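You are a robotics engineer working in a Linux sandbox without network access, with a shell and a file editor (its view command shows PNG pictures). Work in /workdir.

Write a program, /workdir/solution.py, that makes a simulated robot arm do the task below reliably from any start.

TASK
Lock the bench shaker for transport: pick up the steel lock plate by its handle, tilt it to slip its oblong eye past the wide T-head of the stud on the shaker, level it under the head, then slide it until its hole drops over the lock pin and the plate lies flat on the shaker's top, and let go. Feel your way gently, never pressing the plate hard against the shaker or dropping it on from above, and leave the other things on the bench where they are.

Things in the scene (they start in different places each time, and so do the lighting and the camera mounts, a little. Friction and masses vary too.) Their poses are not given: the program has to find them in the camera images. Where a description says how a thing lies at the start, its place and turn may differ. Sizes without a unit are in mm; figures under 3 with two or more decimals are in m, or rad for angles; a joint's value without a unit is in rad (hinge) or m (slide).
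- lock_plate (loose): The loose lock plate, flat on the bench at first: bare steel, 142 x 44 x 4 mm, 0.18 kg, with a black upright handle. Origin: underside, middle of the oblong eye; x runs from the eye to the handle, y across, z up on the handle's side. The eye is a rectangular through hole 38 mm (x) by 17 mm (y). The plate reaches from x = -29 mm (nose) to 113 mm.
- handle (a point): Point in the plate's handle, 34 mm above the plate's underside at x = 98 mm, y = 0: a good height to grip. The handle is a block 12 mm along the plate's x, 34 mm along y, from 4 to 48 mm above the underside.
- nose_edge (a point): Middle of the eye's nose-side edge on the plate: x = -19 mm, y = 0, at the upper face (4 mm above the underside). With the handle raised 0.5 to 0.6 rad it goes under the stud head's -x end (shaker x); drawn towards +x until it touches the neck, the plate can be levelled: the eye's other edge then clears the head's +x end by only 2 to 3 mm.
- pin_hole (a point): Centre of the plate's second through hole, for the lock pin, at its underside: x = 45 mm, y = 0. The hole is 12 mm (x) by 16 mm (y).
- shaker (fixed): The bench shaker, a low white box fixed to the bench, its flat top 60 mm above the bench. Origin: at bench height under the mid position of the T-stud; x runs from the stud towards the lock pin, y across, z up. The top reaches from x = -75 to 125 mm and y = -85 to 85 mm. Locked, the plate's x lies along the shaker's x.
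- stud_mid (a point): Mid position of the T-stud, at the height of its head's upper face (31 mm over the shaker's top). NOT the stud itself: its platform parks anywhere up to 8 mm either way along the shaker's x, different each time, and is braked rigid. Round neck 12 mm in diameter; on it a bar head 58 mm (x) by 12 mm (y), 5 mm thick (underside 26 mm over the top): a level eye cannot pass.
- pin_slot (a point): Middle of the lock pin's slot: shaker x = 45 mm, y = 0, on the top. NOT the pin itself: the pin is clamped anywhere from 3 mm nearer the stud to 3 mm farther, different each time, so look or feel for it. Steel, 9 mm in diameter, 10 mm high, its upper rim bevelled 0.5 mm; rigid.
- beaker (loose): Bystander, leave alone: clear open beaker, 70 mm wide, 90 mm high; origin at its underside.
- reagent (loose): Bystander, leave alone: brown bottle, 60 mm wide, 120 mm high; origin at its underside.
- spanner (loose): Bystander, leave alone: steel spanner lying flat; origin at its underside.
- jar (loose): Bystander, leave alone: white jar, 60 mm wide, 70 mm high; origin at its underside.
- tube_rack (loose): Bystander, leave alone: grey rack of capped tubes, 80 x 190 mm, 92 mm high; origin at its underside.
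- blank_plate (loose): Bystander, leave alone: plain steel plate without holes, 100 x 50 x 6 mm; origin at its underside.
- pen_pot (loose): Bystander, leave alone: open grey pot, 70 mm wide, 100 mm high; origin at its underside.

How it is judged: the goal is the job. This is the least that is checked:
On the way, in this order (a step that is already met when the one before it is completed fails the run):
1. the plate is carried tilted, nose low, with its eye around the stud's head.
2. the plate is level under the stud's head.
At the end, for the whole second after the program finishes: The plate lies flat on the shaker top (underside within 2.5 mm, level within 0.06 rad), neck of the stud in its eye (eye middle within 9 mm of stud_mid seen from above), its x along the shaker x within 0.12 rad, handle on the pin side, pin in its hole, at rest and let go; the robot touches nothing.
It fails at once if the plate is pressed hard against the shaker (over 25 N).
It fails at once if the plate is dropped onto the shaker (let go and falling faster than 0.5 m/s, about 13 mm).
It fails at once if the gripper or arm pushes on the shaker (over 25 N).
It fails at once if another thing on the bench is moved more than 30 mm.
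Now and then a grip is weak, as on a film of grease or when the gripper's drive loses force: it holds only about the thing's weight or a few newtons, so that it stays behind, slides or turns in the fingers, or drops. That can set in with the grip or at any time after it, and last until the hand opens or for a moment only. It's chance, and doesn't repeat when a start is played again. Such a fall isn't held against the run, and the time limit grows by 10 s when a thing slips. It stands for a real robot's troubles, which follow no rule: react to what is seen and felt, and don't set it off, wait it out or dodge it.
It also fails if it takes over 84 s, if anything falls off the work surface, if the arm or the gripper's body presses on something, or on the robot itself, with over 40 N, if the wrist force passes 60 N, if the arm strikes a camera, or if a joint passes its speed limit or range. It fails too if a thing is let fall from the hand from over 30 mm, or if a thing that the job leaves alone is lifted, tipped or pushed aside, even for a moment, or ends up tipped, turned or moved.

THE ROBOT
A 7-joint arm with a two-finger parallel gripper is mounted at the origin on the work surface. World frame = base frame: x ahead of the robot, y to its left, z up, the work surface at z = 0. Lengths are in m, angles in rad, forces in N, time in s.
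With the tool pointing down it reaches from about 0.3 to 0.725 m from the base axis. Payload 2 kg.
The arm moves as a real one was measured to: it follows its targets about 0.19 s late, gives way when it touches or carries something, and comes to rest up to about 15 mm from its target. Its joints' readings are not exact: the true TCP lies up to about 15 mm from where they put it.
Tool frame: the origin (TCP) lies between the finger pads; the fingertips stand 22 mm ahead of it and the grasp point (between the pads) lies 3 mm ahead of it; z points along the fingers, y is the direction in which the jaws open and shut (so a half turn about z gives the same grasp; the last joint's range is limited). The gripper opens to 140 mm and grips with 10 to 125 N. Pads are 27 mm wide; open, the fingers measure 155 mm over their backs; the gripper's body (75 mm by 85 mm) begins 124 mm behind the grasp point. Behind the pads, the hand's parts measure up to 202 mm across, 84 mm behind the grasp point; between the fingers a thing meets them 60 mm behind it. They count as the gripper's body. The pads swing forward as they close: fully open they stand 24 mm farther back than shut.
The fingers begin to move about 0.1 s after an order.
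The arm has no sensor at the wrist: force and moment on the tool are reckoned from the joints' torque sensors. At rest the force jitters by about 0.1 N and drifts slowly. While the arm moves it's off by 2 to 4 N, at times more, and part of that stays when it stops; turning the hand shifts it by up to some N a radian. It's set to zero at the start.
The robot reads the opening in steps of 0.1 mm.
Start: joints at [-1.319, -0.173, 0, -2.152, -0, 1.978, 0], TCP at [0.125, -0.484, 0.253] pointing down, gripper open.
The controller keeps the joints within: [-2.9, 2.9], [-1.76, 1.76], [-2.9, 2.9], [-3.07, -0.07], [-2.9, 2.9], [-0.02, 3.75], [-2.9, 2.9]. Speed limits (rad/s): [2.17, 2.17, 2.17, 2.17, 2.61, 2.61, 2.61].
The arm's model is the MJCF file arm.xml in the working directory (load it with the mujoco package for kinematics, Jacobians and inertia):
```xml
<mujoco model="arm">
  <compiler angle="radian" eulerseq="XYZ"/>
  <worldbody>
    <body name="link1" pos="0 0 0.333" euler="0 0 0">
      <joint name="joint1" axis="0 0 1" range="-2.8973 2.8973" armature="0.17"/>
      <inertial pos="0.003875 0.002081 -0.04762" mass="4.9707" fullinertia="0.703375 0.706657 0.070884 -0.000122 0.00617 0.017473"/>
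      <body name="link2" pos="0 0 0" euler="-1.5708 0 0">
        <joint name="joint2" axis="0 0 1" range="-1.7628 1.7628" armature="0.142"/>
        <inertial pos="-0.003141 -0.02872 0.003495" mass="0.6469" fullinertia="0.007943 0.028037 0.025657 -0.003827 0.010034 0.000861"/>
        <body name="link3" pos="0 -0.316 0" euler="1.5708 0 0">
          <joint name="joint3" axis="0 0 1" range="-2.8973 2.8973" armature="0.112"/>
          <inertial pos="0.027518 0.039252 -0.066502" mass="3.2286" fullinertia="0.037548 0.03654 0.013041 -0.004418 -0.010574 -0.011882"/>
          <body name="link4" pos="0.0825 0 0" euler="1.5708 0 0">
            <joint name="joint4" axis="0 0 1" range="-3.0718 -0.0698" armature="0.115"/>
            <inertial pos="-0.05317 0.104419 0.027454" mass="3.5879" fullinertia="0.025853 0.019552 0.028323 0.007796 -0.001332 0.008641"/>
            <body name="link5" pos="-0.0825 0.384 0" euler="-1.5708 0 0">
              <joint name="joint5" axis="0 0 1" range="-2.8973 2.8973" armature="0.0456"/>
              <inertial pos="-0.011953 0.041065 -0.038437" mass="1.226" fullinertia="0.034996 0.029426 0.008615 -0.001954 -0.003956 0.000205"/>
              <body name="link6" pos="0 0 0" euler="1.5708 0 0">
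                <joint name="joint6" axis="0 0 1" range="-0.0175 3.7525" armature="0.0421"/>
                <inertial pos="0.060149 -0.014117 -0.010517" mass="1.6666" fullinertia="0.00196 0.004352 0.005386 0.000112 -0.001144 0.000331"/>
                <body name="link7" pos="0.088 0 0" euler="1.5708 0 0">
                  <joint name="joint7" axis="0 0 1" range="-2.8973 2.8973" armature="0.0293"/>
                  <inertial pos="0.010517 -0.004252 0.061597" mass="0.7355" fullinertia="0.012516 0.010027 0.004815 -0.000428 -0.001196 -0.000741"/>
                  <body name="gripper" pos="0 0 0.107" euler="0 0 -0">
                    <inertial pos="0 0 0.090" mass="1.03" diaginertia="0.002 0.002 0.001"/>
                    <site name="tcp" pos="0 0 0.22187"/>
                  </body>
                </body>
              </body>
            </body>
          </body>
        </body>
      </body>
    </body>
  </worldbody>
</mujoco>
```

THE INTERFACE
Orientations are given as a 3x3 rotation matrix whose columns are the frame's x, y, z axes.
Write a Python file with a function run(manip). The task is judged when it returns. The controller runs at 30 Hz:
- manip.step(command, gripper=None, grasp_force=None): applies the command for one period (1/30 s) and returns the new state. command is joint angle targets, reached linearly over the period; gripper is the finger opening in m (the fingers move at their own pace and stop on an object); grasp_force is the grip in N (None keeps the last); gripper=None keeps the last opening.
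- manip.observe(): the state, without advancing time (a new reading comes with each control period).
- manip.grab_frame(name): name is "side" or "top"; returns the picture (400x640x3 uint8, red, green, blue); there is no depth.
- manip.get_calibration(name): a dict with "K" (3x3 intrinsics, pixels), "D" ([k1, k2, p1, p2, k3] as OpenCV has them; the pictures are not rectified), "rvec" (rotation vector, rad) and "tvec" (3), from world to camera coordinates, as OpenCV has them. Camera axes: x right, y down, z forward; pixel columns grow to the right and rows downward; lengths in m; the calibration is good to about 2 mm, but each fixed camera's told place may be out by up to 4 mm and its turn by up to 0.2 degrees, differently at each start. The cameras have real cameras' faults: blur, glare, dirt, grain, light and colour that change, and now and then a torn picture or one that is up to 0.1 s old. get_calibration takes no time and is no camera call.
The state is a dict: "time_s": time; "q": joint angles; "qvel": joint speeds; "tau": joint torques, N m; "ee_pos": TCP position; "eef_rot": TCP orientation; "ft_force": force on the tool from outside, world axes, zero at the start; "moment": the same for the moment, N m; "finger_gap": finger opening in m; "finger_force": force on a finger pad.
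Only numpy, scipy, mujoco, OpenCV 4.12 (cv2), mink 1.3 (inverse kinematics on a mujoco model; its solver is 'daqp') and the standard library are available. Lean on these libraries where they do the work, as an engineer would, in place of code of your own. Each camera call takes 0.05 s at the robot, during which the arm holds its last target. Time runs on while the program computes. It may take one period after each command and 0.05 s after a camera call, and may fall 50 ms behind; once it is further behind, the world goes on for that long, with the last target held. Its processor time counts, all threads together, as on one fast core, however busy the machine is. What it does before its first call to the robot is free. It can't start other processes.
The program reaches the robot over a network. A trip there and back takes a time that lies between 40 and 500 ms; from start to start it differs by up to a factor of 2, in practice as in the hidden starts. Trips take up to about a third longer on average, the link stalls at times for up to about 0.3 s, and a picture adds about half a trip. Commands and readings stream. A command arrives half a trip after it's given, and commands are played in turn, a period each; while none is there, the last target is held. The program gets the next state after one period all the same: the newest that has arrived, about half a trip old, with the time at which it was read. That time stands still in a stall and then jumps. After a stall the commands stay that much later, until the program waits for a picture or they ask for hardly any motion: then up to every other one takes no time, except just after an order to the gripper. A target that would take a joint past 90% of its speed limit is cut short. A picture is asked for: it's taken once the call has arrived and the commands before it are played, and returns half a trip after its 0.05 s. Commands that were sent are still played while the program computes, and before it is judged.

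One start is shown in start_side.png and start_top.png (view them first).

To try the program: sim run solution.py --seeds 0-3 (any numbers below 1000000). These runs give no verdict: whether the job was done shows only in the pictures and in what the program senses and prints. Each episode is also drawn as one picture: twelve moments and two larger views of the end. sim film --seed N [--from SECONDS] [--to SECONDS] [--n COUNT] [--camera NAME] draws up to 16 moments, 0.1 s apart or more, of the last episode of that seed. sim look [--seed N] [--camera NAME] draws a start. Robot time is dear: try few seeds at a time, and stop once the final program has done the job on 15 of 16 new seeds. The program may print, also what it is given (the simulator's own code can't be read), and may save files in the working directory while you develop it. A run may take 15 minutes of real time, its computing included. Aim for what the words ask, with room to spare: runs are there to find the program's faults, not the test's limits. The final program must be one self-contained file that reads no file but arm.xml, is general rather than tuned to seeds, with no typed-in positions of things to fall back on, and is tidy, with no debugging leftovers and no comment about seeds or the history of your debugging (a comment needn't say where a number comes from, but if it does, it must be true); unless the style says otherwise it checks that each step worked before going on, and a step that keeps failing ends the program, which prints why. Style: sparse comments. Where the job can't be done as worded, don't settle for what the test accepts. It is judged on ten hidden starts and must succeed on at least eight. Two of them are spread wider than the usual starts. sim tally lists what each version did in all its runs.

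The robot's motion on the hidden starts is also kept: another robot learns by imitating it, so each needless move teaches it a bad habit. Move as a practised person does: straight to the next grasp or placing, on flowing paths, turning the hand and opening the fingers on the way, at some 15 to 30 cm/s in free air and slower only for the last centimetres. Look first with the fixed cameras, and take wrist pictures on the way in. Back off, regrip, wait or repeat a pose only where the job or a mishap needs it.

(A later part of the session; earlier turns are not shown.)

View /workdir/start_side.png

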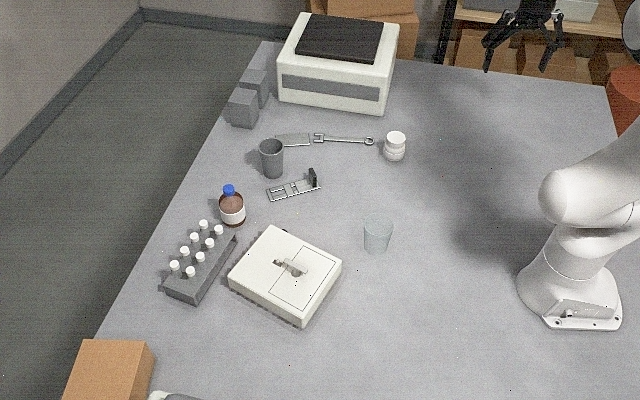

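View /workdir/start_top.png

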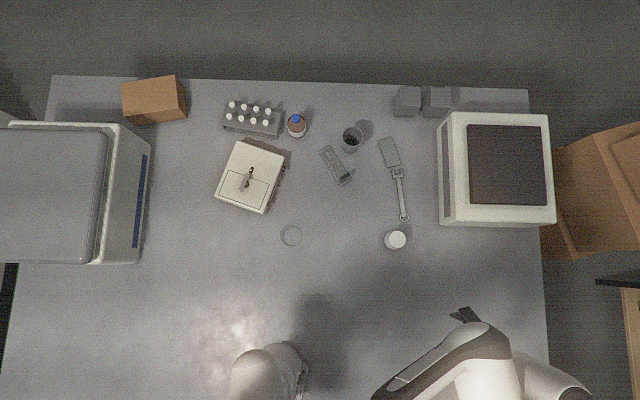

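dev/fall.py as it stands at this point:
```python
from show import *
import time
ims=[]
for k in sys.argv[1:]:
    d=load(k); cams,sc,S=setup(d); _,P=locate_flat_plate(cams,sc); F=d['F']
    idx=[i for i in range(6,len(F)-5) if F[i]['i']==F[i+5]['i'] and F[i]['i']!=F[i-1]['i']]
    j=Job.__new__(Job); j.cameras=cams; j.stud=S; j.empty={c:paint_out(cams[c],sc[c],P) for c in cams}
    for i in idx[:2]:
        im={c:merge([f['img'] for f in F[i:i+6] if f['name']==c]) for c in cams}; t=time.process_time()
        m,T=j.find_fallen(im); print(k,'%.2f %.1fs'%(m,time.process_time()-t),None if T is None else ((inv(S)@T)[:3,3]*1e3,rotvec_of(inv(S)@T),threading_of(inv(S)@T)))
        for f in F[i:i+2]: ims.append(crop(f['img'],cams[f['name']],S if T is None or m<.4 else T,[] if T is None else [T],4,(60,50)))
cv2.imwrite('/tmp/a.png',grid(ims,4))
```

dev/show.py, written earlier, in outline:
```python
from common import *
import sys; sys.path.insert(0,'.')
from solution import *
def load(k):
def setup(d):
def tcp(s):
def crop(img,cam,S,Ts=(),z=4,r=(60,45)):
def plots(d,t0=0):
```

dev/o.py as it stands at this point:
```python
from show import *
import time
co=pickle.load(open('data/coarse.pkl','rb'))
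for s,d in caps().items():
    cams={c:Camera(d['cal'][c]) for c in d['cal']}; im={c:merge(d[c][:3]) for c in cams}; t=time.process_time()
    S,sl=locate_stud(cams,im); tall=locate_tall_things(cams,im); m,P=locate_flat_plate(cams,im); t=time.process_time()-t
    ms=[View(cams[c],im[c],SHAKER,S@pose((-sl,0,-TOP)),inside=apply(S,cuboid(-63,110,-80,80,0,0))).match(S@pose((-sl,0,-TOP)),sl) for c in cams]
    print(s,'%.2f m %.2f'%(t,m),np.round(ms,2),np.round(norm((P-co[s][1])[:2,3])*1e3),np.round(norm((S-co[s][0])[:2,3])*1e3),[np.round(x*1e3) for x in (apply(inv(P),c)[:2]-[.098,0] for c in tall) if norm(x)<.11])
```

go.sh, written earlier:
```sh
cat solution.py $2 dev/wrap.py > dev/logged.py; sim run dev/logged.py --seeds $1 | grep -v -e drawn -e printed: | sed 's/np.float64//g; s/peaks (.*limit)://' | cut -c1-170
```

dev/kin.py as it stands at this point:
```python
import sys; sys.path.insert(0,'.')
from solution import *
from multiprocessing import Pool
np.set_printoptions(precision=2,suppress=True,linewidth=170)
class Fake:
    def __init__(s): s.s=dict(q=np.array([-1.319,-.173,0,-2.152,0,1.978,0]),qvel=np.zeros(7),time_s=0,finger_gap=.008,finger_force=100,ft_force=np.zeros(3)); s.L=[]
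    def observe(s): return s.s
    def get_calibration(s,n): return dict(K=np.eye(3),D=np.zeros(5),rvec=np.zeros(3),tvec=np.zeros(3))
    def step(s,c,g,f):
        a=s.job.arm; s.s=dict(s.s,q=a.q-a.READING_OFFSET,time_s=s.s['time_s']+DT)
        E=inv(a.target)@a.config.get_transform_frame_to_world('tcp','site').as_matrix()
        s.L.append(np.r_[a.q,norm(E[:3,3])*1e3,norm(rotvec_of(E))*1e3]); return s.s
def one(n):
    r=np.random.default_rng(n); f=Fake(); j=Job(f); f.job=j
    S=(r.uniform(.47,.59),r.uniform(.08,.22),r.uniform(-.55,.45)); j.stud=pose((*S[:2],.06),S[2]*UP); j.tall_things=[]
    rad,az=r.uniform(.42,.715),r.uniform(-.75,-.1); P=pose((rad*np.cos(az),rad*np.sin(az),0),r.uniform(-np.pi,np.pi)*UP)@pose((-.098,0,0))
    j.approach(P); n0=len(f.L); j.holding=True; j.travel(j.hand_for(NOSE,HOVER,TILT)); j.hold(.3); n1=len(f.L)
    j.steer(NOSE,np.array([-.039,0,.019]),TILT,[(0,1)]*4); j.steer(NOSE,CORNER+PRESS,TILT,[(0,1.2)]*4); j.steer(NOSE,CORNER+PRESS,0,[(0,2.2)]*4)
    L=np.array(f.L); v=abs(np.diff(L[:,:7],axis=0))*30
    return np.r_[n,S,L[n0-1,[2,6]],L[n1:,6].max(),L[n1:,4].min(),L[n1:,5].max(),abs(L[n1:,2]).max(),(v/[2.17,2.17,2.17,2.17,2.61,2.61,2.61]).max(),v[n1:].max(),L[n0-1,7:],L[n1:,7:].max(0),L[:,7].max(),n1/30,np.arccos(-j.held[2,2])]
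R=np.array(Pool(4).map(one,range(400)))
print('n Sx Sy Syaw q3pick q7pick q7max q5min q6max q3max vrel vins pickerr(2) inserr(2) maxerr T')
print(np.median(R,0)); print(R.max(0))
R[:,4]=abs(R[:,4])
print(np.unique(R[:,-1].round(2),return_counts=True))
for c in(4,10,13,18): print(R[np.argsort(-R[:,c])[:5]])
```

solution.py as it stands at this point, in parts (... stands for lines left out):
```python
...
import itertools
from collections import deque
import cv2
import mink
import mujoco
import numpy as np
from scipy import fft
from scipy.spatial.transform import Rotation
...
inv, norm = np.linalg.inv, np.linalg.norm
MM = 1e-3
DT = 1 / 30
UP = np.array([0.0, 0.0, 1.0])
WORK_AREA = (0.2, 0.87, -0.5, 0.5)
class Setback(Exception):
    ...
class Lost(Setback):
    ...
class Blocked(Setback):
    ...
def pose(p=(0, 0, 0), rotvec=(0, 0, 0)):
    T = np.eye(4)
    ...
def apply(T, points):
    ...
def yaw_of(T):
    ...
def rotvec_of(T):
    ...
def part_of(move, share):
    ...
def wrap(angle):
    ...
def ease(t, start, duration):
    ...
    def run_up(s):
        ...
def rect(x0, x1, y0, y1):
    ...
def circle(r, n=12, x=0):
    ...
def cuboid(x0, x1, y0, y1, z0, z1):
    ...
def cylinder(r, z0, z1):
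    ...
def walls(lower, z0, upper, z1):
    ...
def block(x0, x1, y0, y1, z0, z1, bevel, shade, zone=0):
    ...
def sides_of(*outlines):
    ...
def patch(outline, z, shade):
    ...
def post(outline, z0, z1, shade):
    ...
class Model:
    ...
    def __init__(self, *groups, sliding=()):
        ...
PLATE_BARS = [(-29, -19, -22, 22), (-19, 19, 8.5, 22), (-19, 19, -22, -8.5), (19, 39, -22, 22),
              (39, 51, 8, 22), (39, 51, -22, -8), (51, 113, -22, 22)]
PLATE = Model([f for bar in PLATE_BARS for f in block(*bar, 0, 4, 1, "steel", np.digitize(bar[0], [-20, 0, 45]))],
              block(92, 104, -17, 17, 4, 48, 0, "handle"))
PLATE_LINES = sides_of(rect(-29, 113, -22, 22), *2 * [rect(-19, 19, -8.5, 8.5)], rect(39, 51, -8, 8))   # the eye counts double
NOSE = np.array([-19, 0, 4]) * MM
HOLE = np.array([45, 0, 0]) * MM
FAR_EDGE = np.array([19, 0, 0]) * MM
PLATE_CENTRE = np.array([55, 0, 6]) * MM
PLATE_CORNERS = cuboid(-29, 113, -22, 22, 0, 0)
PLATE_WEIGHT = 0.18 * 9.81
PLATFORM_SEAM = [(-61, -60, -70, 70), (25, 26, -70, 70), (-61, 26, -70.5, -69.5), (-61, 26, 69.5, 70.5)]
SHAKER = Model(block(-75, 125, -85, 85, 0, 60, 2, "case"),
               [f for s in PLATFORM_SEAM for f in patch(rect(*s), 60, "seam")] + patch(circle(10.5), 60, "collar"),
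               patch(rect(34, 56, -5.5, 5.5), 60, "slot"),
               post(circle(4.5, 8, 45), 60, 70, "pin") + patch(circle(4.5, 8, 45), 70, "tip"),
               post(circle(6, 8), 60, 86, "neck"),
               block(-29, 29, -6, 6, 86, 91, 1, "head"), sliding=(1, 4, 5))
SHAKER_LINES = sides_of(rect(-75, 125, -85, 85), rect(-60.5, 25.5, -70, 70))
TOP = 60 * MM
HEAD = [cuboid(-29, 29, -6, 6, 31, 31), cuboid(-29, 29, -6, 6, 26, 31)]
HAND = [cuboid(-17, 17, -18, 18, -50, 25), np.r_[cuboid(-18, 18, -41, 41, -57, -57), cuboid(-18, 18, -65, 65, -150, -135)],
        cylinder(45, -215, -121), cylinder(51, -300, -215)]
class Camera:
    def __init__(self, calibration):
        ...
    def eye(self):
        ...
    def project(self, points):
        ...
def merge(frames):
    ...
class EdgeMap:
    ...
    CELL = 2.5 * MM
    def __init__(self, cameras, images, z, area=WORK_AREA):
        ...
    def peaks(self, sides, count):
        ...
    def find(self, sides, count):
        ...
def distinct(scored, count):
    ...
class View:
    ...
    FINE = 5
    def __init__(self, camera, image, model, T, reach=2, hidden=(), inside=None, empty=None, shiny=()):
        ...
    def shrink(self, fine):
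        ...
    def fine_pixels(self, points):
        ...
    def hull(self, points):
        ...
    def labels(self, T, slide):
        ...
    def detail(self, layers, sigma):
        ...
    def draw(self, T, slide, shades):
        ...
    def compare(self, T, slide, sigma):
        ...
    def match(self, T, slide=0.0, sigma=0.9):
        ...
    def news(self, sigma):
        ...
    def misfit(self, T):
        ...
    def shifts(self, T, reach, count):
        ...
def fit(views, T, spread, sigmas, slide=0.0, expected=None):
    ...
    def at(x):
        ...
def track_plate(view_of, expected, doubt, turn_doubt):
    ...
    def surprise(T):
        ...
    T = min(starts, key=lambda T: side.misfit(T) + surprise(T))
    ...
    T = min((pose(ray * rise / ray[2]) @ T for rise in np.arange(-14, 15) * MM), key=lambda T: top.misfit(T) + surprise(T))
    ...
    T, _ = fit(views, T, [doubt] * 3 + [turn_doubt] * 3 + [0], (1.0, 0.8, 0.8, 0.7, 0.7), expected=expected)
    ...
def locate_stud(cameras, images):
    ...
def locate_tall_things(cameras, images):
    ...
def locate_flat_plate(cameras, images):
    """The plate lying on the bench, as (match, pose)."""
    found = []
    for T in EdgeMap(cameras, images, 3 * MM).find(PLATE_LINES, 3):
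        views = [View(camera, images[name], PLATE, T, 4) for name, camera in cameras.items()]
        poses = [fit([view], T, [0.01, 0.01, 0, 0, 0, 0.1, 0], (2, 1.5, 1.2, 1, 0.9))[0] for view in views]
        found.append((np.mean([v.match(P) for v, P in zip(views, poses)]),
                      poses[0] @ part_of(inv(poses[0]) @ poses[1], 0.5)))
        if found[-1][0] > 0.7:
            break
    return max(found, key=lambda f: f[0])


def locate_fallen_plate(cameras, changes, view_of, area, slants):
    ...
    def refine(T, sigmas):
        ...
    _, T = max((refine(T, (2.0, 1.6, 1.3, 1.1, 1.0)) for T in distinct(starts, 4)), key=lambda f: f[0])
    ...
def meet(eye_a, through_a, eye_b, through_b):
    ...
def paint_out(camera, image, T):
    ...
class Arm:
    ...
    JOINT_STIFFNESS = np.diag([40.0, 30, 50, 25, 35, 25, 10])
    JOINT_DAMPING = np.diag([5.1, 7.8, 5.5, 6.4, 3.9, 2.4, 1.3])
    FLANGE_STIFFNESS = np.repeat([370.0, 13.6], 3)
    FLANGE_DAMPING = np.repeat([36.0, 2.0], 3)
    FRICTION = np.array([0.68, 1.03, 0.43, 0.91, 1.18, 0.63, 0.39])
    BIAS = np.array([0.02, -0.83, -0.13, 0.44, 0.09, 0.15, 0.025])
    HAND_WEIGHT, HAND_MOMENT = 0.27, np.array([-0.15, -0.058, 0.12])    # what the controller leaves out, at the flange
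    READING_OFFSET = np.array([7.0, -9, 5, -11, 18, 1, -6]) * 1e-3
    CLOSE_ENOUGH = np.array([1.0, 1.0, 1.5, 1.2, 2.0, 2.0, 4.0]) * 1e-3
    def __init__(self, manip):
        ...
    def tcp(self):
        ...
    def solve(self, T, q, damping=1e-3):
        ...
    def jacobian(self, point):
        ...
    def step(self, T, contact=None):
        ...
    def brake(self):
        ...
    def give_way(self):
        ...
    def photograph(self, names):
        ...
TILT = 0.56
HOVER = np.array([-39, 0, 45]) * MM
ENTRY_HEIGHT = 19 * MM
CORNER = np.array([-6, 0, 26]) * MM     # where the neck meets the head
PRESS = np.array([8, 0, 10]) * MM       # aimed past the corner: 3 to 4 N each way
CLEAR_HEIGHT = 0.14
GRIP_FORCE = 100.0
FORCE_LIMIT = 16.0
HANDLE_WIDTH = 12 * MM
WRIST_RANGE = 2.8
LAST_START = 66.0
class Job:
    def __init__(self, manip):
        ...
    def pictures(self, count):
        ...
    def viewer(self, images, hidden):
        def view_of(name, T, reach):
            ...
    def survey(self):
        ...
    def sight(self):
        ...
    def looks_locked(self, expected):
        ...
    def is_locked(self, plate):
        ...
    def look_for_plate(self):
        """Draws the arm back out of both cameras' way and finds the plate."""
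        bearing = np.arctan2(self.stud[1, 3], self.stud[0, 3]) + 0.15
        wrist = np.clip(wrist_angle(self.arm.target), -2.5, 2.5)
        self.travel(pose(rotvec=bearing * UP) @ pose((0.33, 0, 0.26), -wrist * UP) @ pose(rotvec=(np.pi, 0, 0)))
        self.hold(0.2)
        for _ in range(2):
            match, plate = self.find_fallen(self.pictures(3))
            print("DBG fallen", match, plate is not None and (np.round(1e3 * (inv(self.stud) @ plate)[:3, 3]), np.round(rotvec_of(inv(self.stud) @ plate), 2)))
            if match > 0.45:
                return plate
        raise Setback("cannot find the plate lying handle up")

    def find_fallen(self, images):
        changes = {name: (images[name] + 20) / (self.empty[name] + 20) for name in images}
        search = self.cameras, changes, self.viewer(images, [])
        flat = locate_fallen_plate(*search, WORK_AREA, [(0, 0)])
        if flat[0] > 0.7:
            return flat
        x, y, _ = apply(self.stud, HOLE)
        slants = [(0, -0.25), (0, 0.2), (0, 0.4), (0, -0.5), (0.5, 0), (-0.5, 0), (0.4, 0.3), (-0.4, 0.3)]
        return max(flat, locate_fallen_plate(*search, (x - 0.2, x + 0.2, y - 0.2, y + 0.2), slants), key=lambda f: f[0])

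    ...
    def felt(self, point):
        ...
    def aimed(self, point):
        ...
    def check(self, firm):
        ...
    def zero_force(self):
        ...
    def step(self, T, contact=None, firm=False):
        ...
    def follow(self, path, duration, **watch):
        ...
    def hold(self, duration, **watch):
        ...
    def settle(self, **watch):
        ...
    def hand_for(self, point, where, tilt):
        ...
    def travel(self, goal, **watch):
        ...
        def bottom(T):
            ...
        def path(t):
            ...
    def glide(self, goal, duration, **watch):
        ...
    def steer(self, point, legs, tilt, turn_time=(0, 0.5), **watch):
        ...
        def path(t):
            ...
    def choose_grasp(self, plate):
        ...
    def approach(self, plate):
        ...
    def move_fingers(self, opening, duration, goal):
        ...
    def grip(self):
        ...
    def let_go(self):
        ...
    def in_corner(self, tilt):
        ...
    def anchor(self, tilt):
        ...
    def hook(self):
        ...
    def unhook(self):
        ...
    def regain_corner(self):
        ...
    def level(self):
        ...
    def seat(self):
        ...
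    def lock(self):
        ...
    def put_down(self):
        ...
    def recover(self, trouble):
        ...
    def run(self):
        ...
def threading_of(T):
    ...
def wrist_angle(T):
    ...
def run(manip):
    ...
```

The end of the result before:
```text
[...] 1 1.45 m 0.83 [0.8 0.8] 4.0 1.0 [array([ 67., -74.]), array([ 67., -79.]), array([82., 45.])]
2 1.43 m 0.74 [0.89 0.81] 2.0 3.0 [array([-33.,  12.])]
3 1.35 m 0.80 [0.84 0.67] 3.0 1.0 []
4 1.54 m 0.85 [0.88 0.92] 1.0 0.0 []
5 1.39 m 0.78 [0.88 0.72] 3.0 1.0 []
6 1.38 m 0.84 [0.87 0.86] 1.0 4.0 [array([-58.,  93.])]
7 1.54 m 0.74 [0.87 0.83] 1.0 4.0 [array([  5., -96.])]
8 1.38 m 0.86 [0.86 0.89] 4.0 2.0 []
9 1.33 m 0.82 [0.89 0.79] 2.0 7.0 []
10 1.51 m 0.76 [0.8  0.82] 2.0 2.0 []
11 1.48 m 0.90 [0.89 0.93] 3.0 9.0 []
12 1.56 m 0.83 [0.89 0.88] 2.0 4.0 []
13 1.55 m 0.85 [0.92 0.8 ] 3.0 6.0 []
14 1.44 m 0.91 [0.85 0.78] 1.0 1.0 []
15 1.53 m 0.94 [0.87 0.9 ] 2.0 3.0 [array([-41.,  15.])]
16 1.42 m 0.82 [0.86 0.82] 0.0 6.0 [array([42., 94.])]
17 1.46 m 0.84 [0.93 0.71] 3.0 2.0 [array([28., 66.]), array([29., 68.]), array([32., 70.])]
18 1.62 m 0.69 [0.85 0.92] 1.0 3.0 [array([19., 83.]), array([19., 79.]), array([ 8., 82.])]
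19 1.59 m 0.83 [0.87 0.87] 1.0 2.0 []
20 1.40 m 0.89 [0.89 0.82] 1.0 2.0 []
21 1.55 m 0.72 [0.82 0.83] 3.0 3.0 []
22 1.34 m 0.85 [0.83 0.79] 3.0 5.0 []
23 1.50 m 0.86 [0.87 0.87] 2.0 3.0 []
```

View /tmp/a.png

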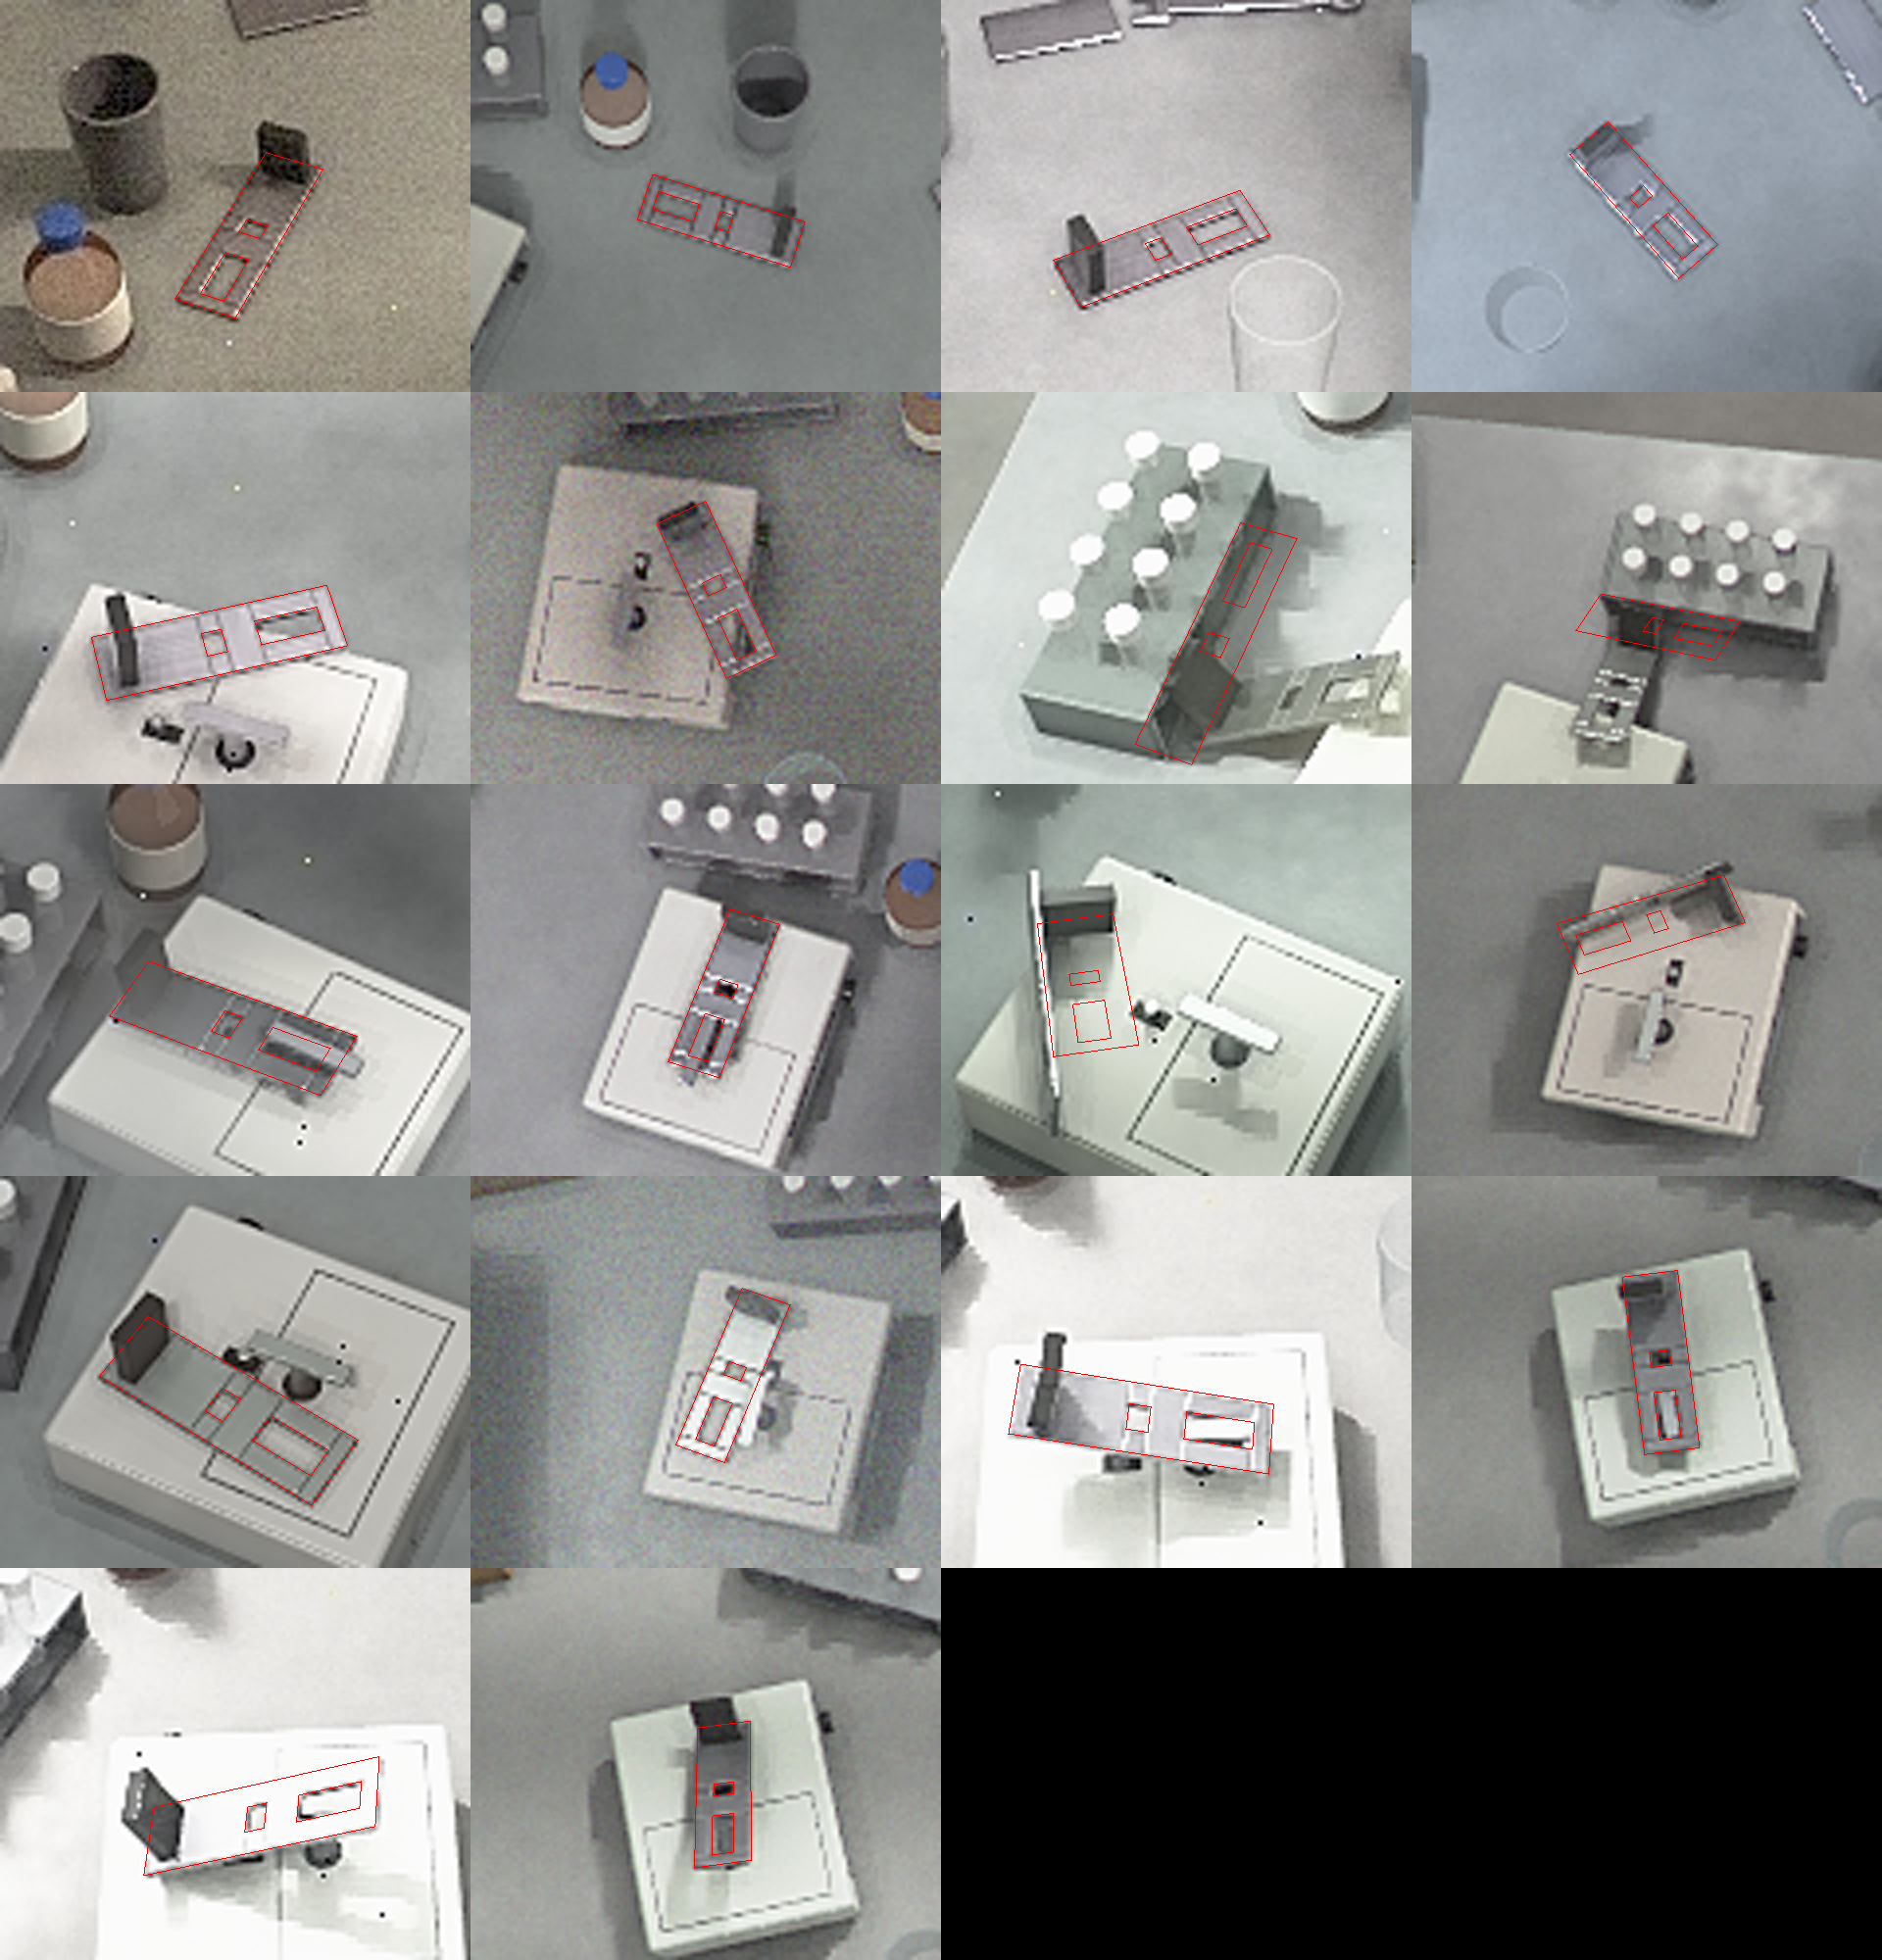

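```bash
cd /workdir; python - <<'E'
s=open('solution.py').read()
s=s.replace("self.viewer(images, [])","self.viewer(images, [apply(self.stud, HEAD[1])])").replace("if match > 0.45:","if match > 0.55:").replace(".find(PLATE_LINES, 3):",".find(PLATE_LINES, 5):")
open('solution.py','w').write(s)
E
python dev/fall.py 7 10 14
cat > dev/o.py <<'E'
from show import *
for s,d in caps().items():
    cams={c:Camera(d['cal'][c]) for c in d['cal']}; im={c:merge(d[c][:3]) for c in cams}; r=[]
    for T in EdgeMap(cams,im,.003).find(PLATE_LINES,5):
        vs=[View(cams[c],im[c],PLATE,T,4) for c in cams]; r.append(np.mean([v.match(fit([v],T,[.01,.01,0,0,0,.1,0],(2,1.5,1.2,1,.9))[0]) for v in vs]))
    print(s,np.round(r,2),end=' | ')
print()
for k in range(24):
    try: d=load(k)
    except: continue
    L=d['L']; F=np.array([l['ft_force'] for l in L]); g=next(i for i,l in enumerate(L) if l['load'] is not None); s=d['F'][6]['i'] if len(d['F'])>6 else len(L)-1
    mx=lambda a,b:max([min(norm(F[i-3:i+1]-F[a],axis=1)) for i in range(a+4,b)] or [0])
    print(k,'%.1f %.1f %.1f'%(mx(0,g),mx(g,s),mx(s-1,min(s+280,len(L)))),end=' | ')
E
python dev/o.py; sed -i 's/r.uniform(.42,.715)/r.uniform(.36,.76)/; s/r.uniform(.47,.59),r.uniform(.08,.22),r.uniform(-.55,.45)/r.uniform(.46,.61),r.uniform(.06,.24),r.uniform(-.65,.6)/; s/j.approach(P)/j.threading="free"; j.approach(P)/' dev/kin.py; python dev/kin.py | head -20
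cat > dev/inj.py <<'E'

_ostep=Arm.step
_K={521785:('weak',35),522850:('weak',80),508010:('miss',.006),518996:('miss',-.005)}
def _plan(m): return _K[int(abs(m.cal['side']['tvec'][0])*1e6)]
def _dstep(self,T,contact=None):
    _ostep(self,T,contact); m=self.manip; kind,n=_plan(m)
    if kind=='weak':
        if not hasattr(self,'t0') and m.job.holding: self.t0=len(m.L); self.done=False
        if hasattr(self,'t0') and not self.done and len(m.L)>self.t0+n:
            self.state=dict(self.state,finger_force=15.); self.done=self.opening>.012
Arm.step=_dstep
_os=Job.sight
def _sight(self):
    _os(self); kind,n=_plan(self.arm.manip)
    if kind=='miss' and not hasattr(self,'did'): self.did=1; self.held=pose((0,n,0))@self.held
Job.sight=_sight
E
sh go.sh 20-23 dev/inj.py
```

```text
7 0.53 1.8s (array([208.417, -58.712,   0.459]), array([-0.04 ,  0.457,  1.506]), 'free')
10 0.75 1.7s (array([13.089, -0.244, 14.663]), array([-0.004,  0.137,  0.011]), 'under')
14 0.68 2.1s (array([-9.05 ,  1.274, 26.312]), array([-0.019, -0.21 , -0.107]), 'hooked')
14 0.77 1.8s (array([-5.913, -0.553, 45.678]), array([ 0.   ,  0.429, -0.094]), 'free')
0 [0.63 0.28 0.25 0.24 0.19] | 1 [0.79 0.24 0.33 0.42 0.36] | 2 [0.76 0.34 0.34 0.23 0.27] | 3 [0.78 0.36 0.4  0.36 0.27] | 4 [0.84 0.35 0.23 0.21 0.26] | 5 [0.79 0.32 0.25 0.28 0.28] | 6 [0.84 0.27 0.3  0.29 0.28] | 7 [0.75 0.36 0.32 0.34 0.37] | 8 [0.86 0.41 0.4  0.27 0.35] | 9 [0.83 0.28 0.22 0.31 0.34] | 10 [0.77 0.29 0.26 0.36 0.2 ] | 11 [0.9  0.24 0.24 0.33 0.29] | 12 [0.82 0.35 0.49 0.18 0.18] | 13 [0.85 0.41 0.32 0.17 0.29] | 14 [0.9  0.32 0.23 0.5  0.19] | 15 [0.94 0.44 0.34 0.28 0.14] | 16 [0.83 0.25 0.34 0.27 0.43] | 17 [0.74 0.3  0.28 0.22 0.26] | 18 [0.7  0.33 0.29 0.19 0.41] | 19 [0.84 0.33 0.35 0.24 0.41] | 20 [0.89 0.25 0.22 0.34 0.42] | 21 [0.73 0.3  0.3  0.31 0.35] | 22 [0.85 0.35 0.33 0.37 0.34] | 23 [0.87 0.52 0.38 0.31 0.33] | 
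0 14.7 7.7 7.3 | 1 3.3 5.2 3.6 | 2 4.3 5.4 5.4 | 3 2.9 4.5 3.4 | 4 6.5 3.8 4.9 | 5 4.7 5.1 5.0 | 6 8.4 9.5 6.0 | 7 3.2 4.3 3.0 | 8 2.8 6.0 9.4 | 9 5.2 6.9 6.5 | 10 3.0 5.8 5.0 | 11 3.2 5.6 5.7 | 12 2.4 7.4 0.0 | 13 3.1 4.7 7.5 | 14 2.6 4.6 3.4 | 15 6.5 5.9 7.5 | 16 4.3 6.1 5.3 | 17 2.9 5.2 6.4 | 18 7.7 4.0 0.0 | 19 3.5 5.6 0.0 | 20 2.6 5.6 8.5 | seed 20: ran (40.39 s, 1.46 s of it while the program computed)
   {'wrist_N': 17.37, 'joint_speed': 0.47}
    DBG grip 6.4 free 0.0084 0.043 1.06
    Setback: the grip has weakened. DBG 6.8
    DBG grip 9.7 free 0.0087 0.043 1.06
    DBG sight 13.6 0.89 0.9 [ 0.5 -0.8  0.9] [-0.006 -0.002  0.   ]
    Setback: met too much force. DBG 15.4
    DBG grip 23.6 free 0.0083 0.043 1.71
    DBG sight 27.4 0.88 0.89 [ 1.  -5.4 -0.7] [-0.011 -0.009  0.003]
    DBG draw 30.7 [-8.1 -1.4 26.7] 2.23
    DBG level 33.1 [-7.4 -2.  26.6] [30.5 -1.9 21.8]
    DBG drop 35.7 [51.2 -0.5  6.5] 46.6 51.7 8.7
    DBG down 36.8 [52.4  0.2 -0.2]
    DBG final 0.67 0.82 [52.6  0.3 -0.5] [-0.022 -0.004 -0.005] -0.006669707045323735
    The shaker is locked.
    key 518996
seed 21: ran (29.69 s, 1.43 s of it while the program computed)
   {'wrist_N': 7.1, 'joint_speed': 0.45}
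    DBG grip 5.9 free 0.0084 0.043 -0.28
    Setback: the grip has weakened. DBG 7.3
    DBG grip 12.3 free 0.0087 0.043 -0.28
    DBG sight 16.8 0.81 0.9 [-1.5  5.8  1.2] [ 0.002  0.001 -0.004]
    DBG draw 20.0 [-7.1 -0.8 27.3] -0.38
    DBG level 22.5 [-7.  -1.2 28.3] [31.  -1.1 23.6]
    DBG drop 25.1 [37.9  0.8  6.3] 33.7 38.1 8.3
    DBG down 26.2 [39.   0.4 -1.3]
    DBG final 0.58 0.6 [39.3  0.3 -0.6] [ 0.005 -0.005  0.006] 0.0069324795885295784
    The shaker is locked.
    key 521785
seed 22: ran (32.38 s, 1.32 s of it while the program computed)
   {'wrist_N': 9.18, 'joint_speed': 0.46}
    DBG grip 6.5 free 0.0084 0.043 -1.13
    Setback: the grip has weakened. DBG 9.4
    DBG grip 15.2 free 0.0084 0.043 -1.55
    DBG sight 19.1 0.89 0.89 [-2.2  0.2  0.6] [ 0.002 -0.003 -0.   ]
    DBG draw 22.4 [-7.5 -0.7 27.6] -1.24
    DBG level 24.9 [-7.1 -1.4 28.2] [30.8 -1.3 23.4]
    DBG drop 27.7 [37.3 -0.7  6.9] 32.2 38.2 8.5
    DBG down 28.8 [38.7 -0.3 -1.1]
    DBG final 0.8 0.56 [38.8  0.1  0.2] [-0.008 -0.002 -0.   ] 0.006763842173583478
    The shaker is locked.
    key 522850
seed 23: ran (44.62 s, 1.81 s of it while the program computed)
   {'wrist_N': 20.92, 'joint_speed': 0.58}
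    DBG grip 6.6 free 0.0082 0.043 -2.68
    DBG sight 11.3 0.92 0.89 [ 0.5 -0.7  0.2] [-0.001 -0.002 -0.004]
    Setback: met too much force. DBG 13.3
    DBG grip 21.4 free 0.0083 0.043 -1.13
    Setback: the grip has weakened. DBG 21.7
    DBG grip 24.6 free 0.0082 0.043 -1.13
    Setback: the grip has weakened. DBG 24.9
    DBG grip 27.8 free 0.0082 0.043 -1.13
    DBG sight 31.6 0.93 0.9 [ 0.8  7.6 -0.8] [ 0.004  0.003 -0.006]
    DBG draw 34.8 [-7.1 -0.7 26.5] -0.4
    DBG level 37.3 [-6.9 -1.3 27.4] [31.  -1.3 22.7]
    DBG drop 39.9 [40.3  1.1  6.3] 36.2 40.2 8.1
    DBG down 41.0 [41.1  0.6 -1.6]
    DBG final 0.76 0.64 [41.3  0.7  0.1] [ 0.011 -0.    -0.002] 0.004832224567981323
    The shaker is locked.
    key 508010
4 run
multiprocessing.pool.RemoteTraceback: 
"""
Traceback (most recent call last):
  File "/workdir/dev/kin.py", line 18, in one
    j.steer(NOSE,np.array([-.039,0,.019]),TILT,[(0,1)]*4); j.steer(NOSE,CORNER+PRESS,TILT,[(0,1.2)]*4); j.steer(NOSE,CORNER+PRESS,0,[(0,2.2)]*4)
    ~~~~~~~^^^^^^^^^^^^^^^^^^^^^^^^^^^^^^^^^^^^^^^^^^^^^^
  File "/workdir/solution.py", line 767, in steer
    places = np.array([apply(start, point)] + [leg[0] for leg in legs])
                                               ~~~^^^
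IndexError: invalid index to scalar variable.
"""

The above exception was the direct cause of the following exception:

Traceback (most recent call last):
  File "/workdir/dev/kin.py", line 21, in <module>
    R=np.array(Pool(4).map(one,range(400)))
               ~~~~~~~~~~~^^^^^^^^^^^^^^^^
IndexError: invalid index to scalar variable.
```

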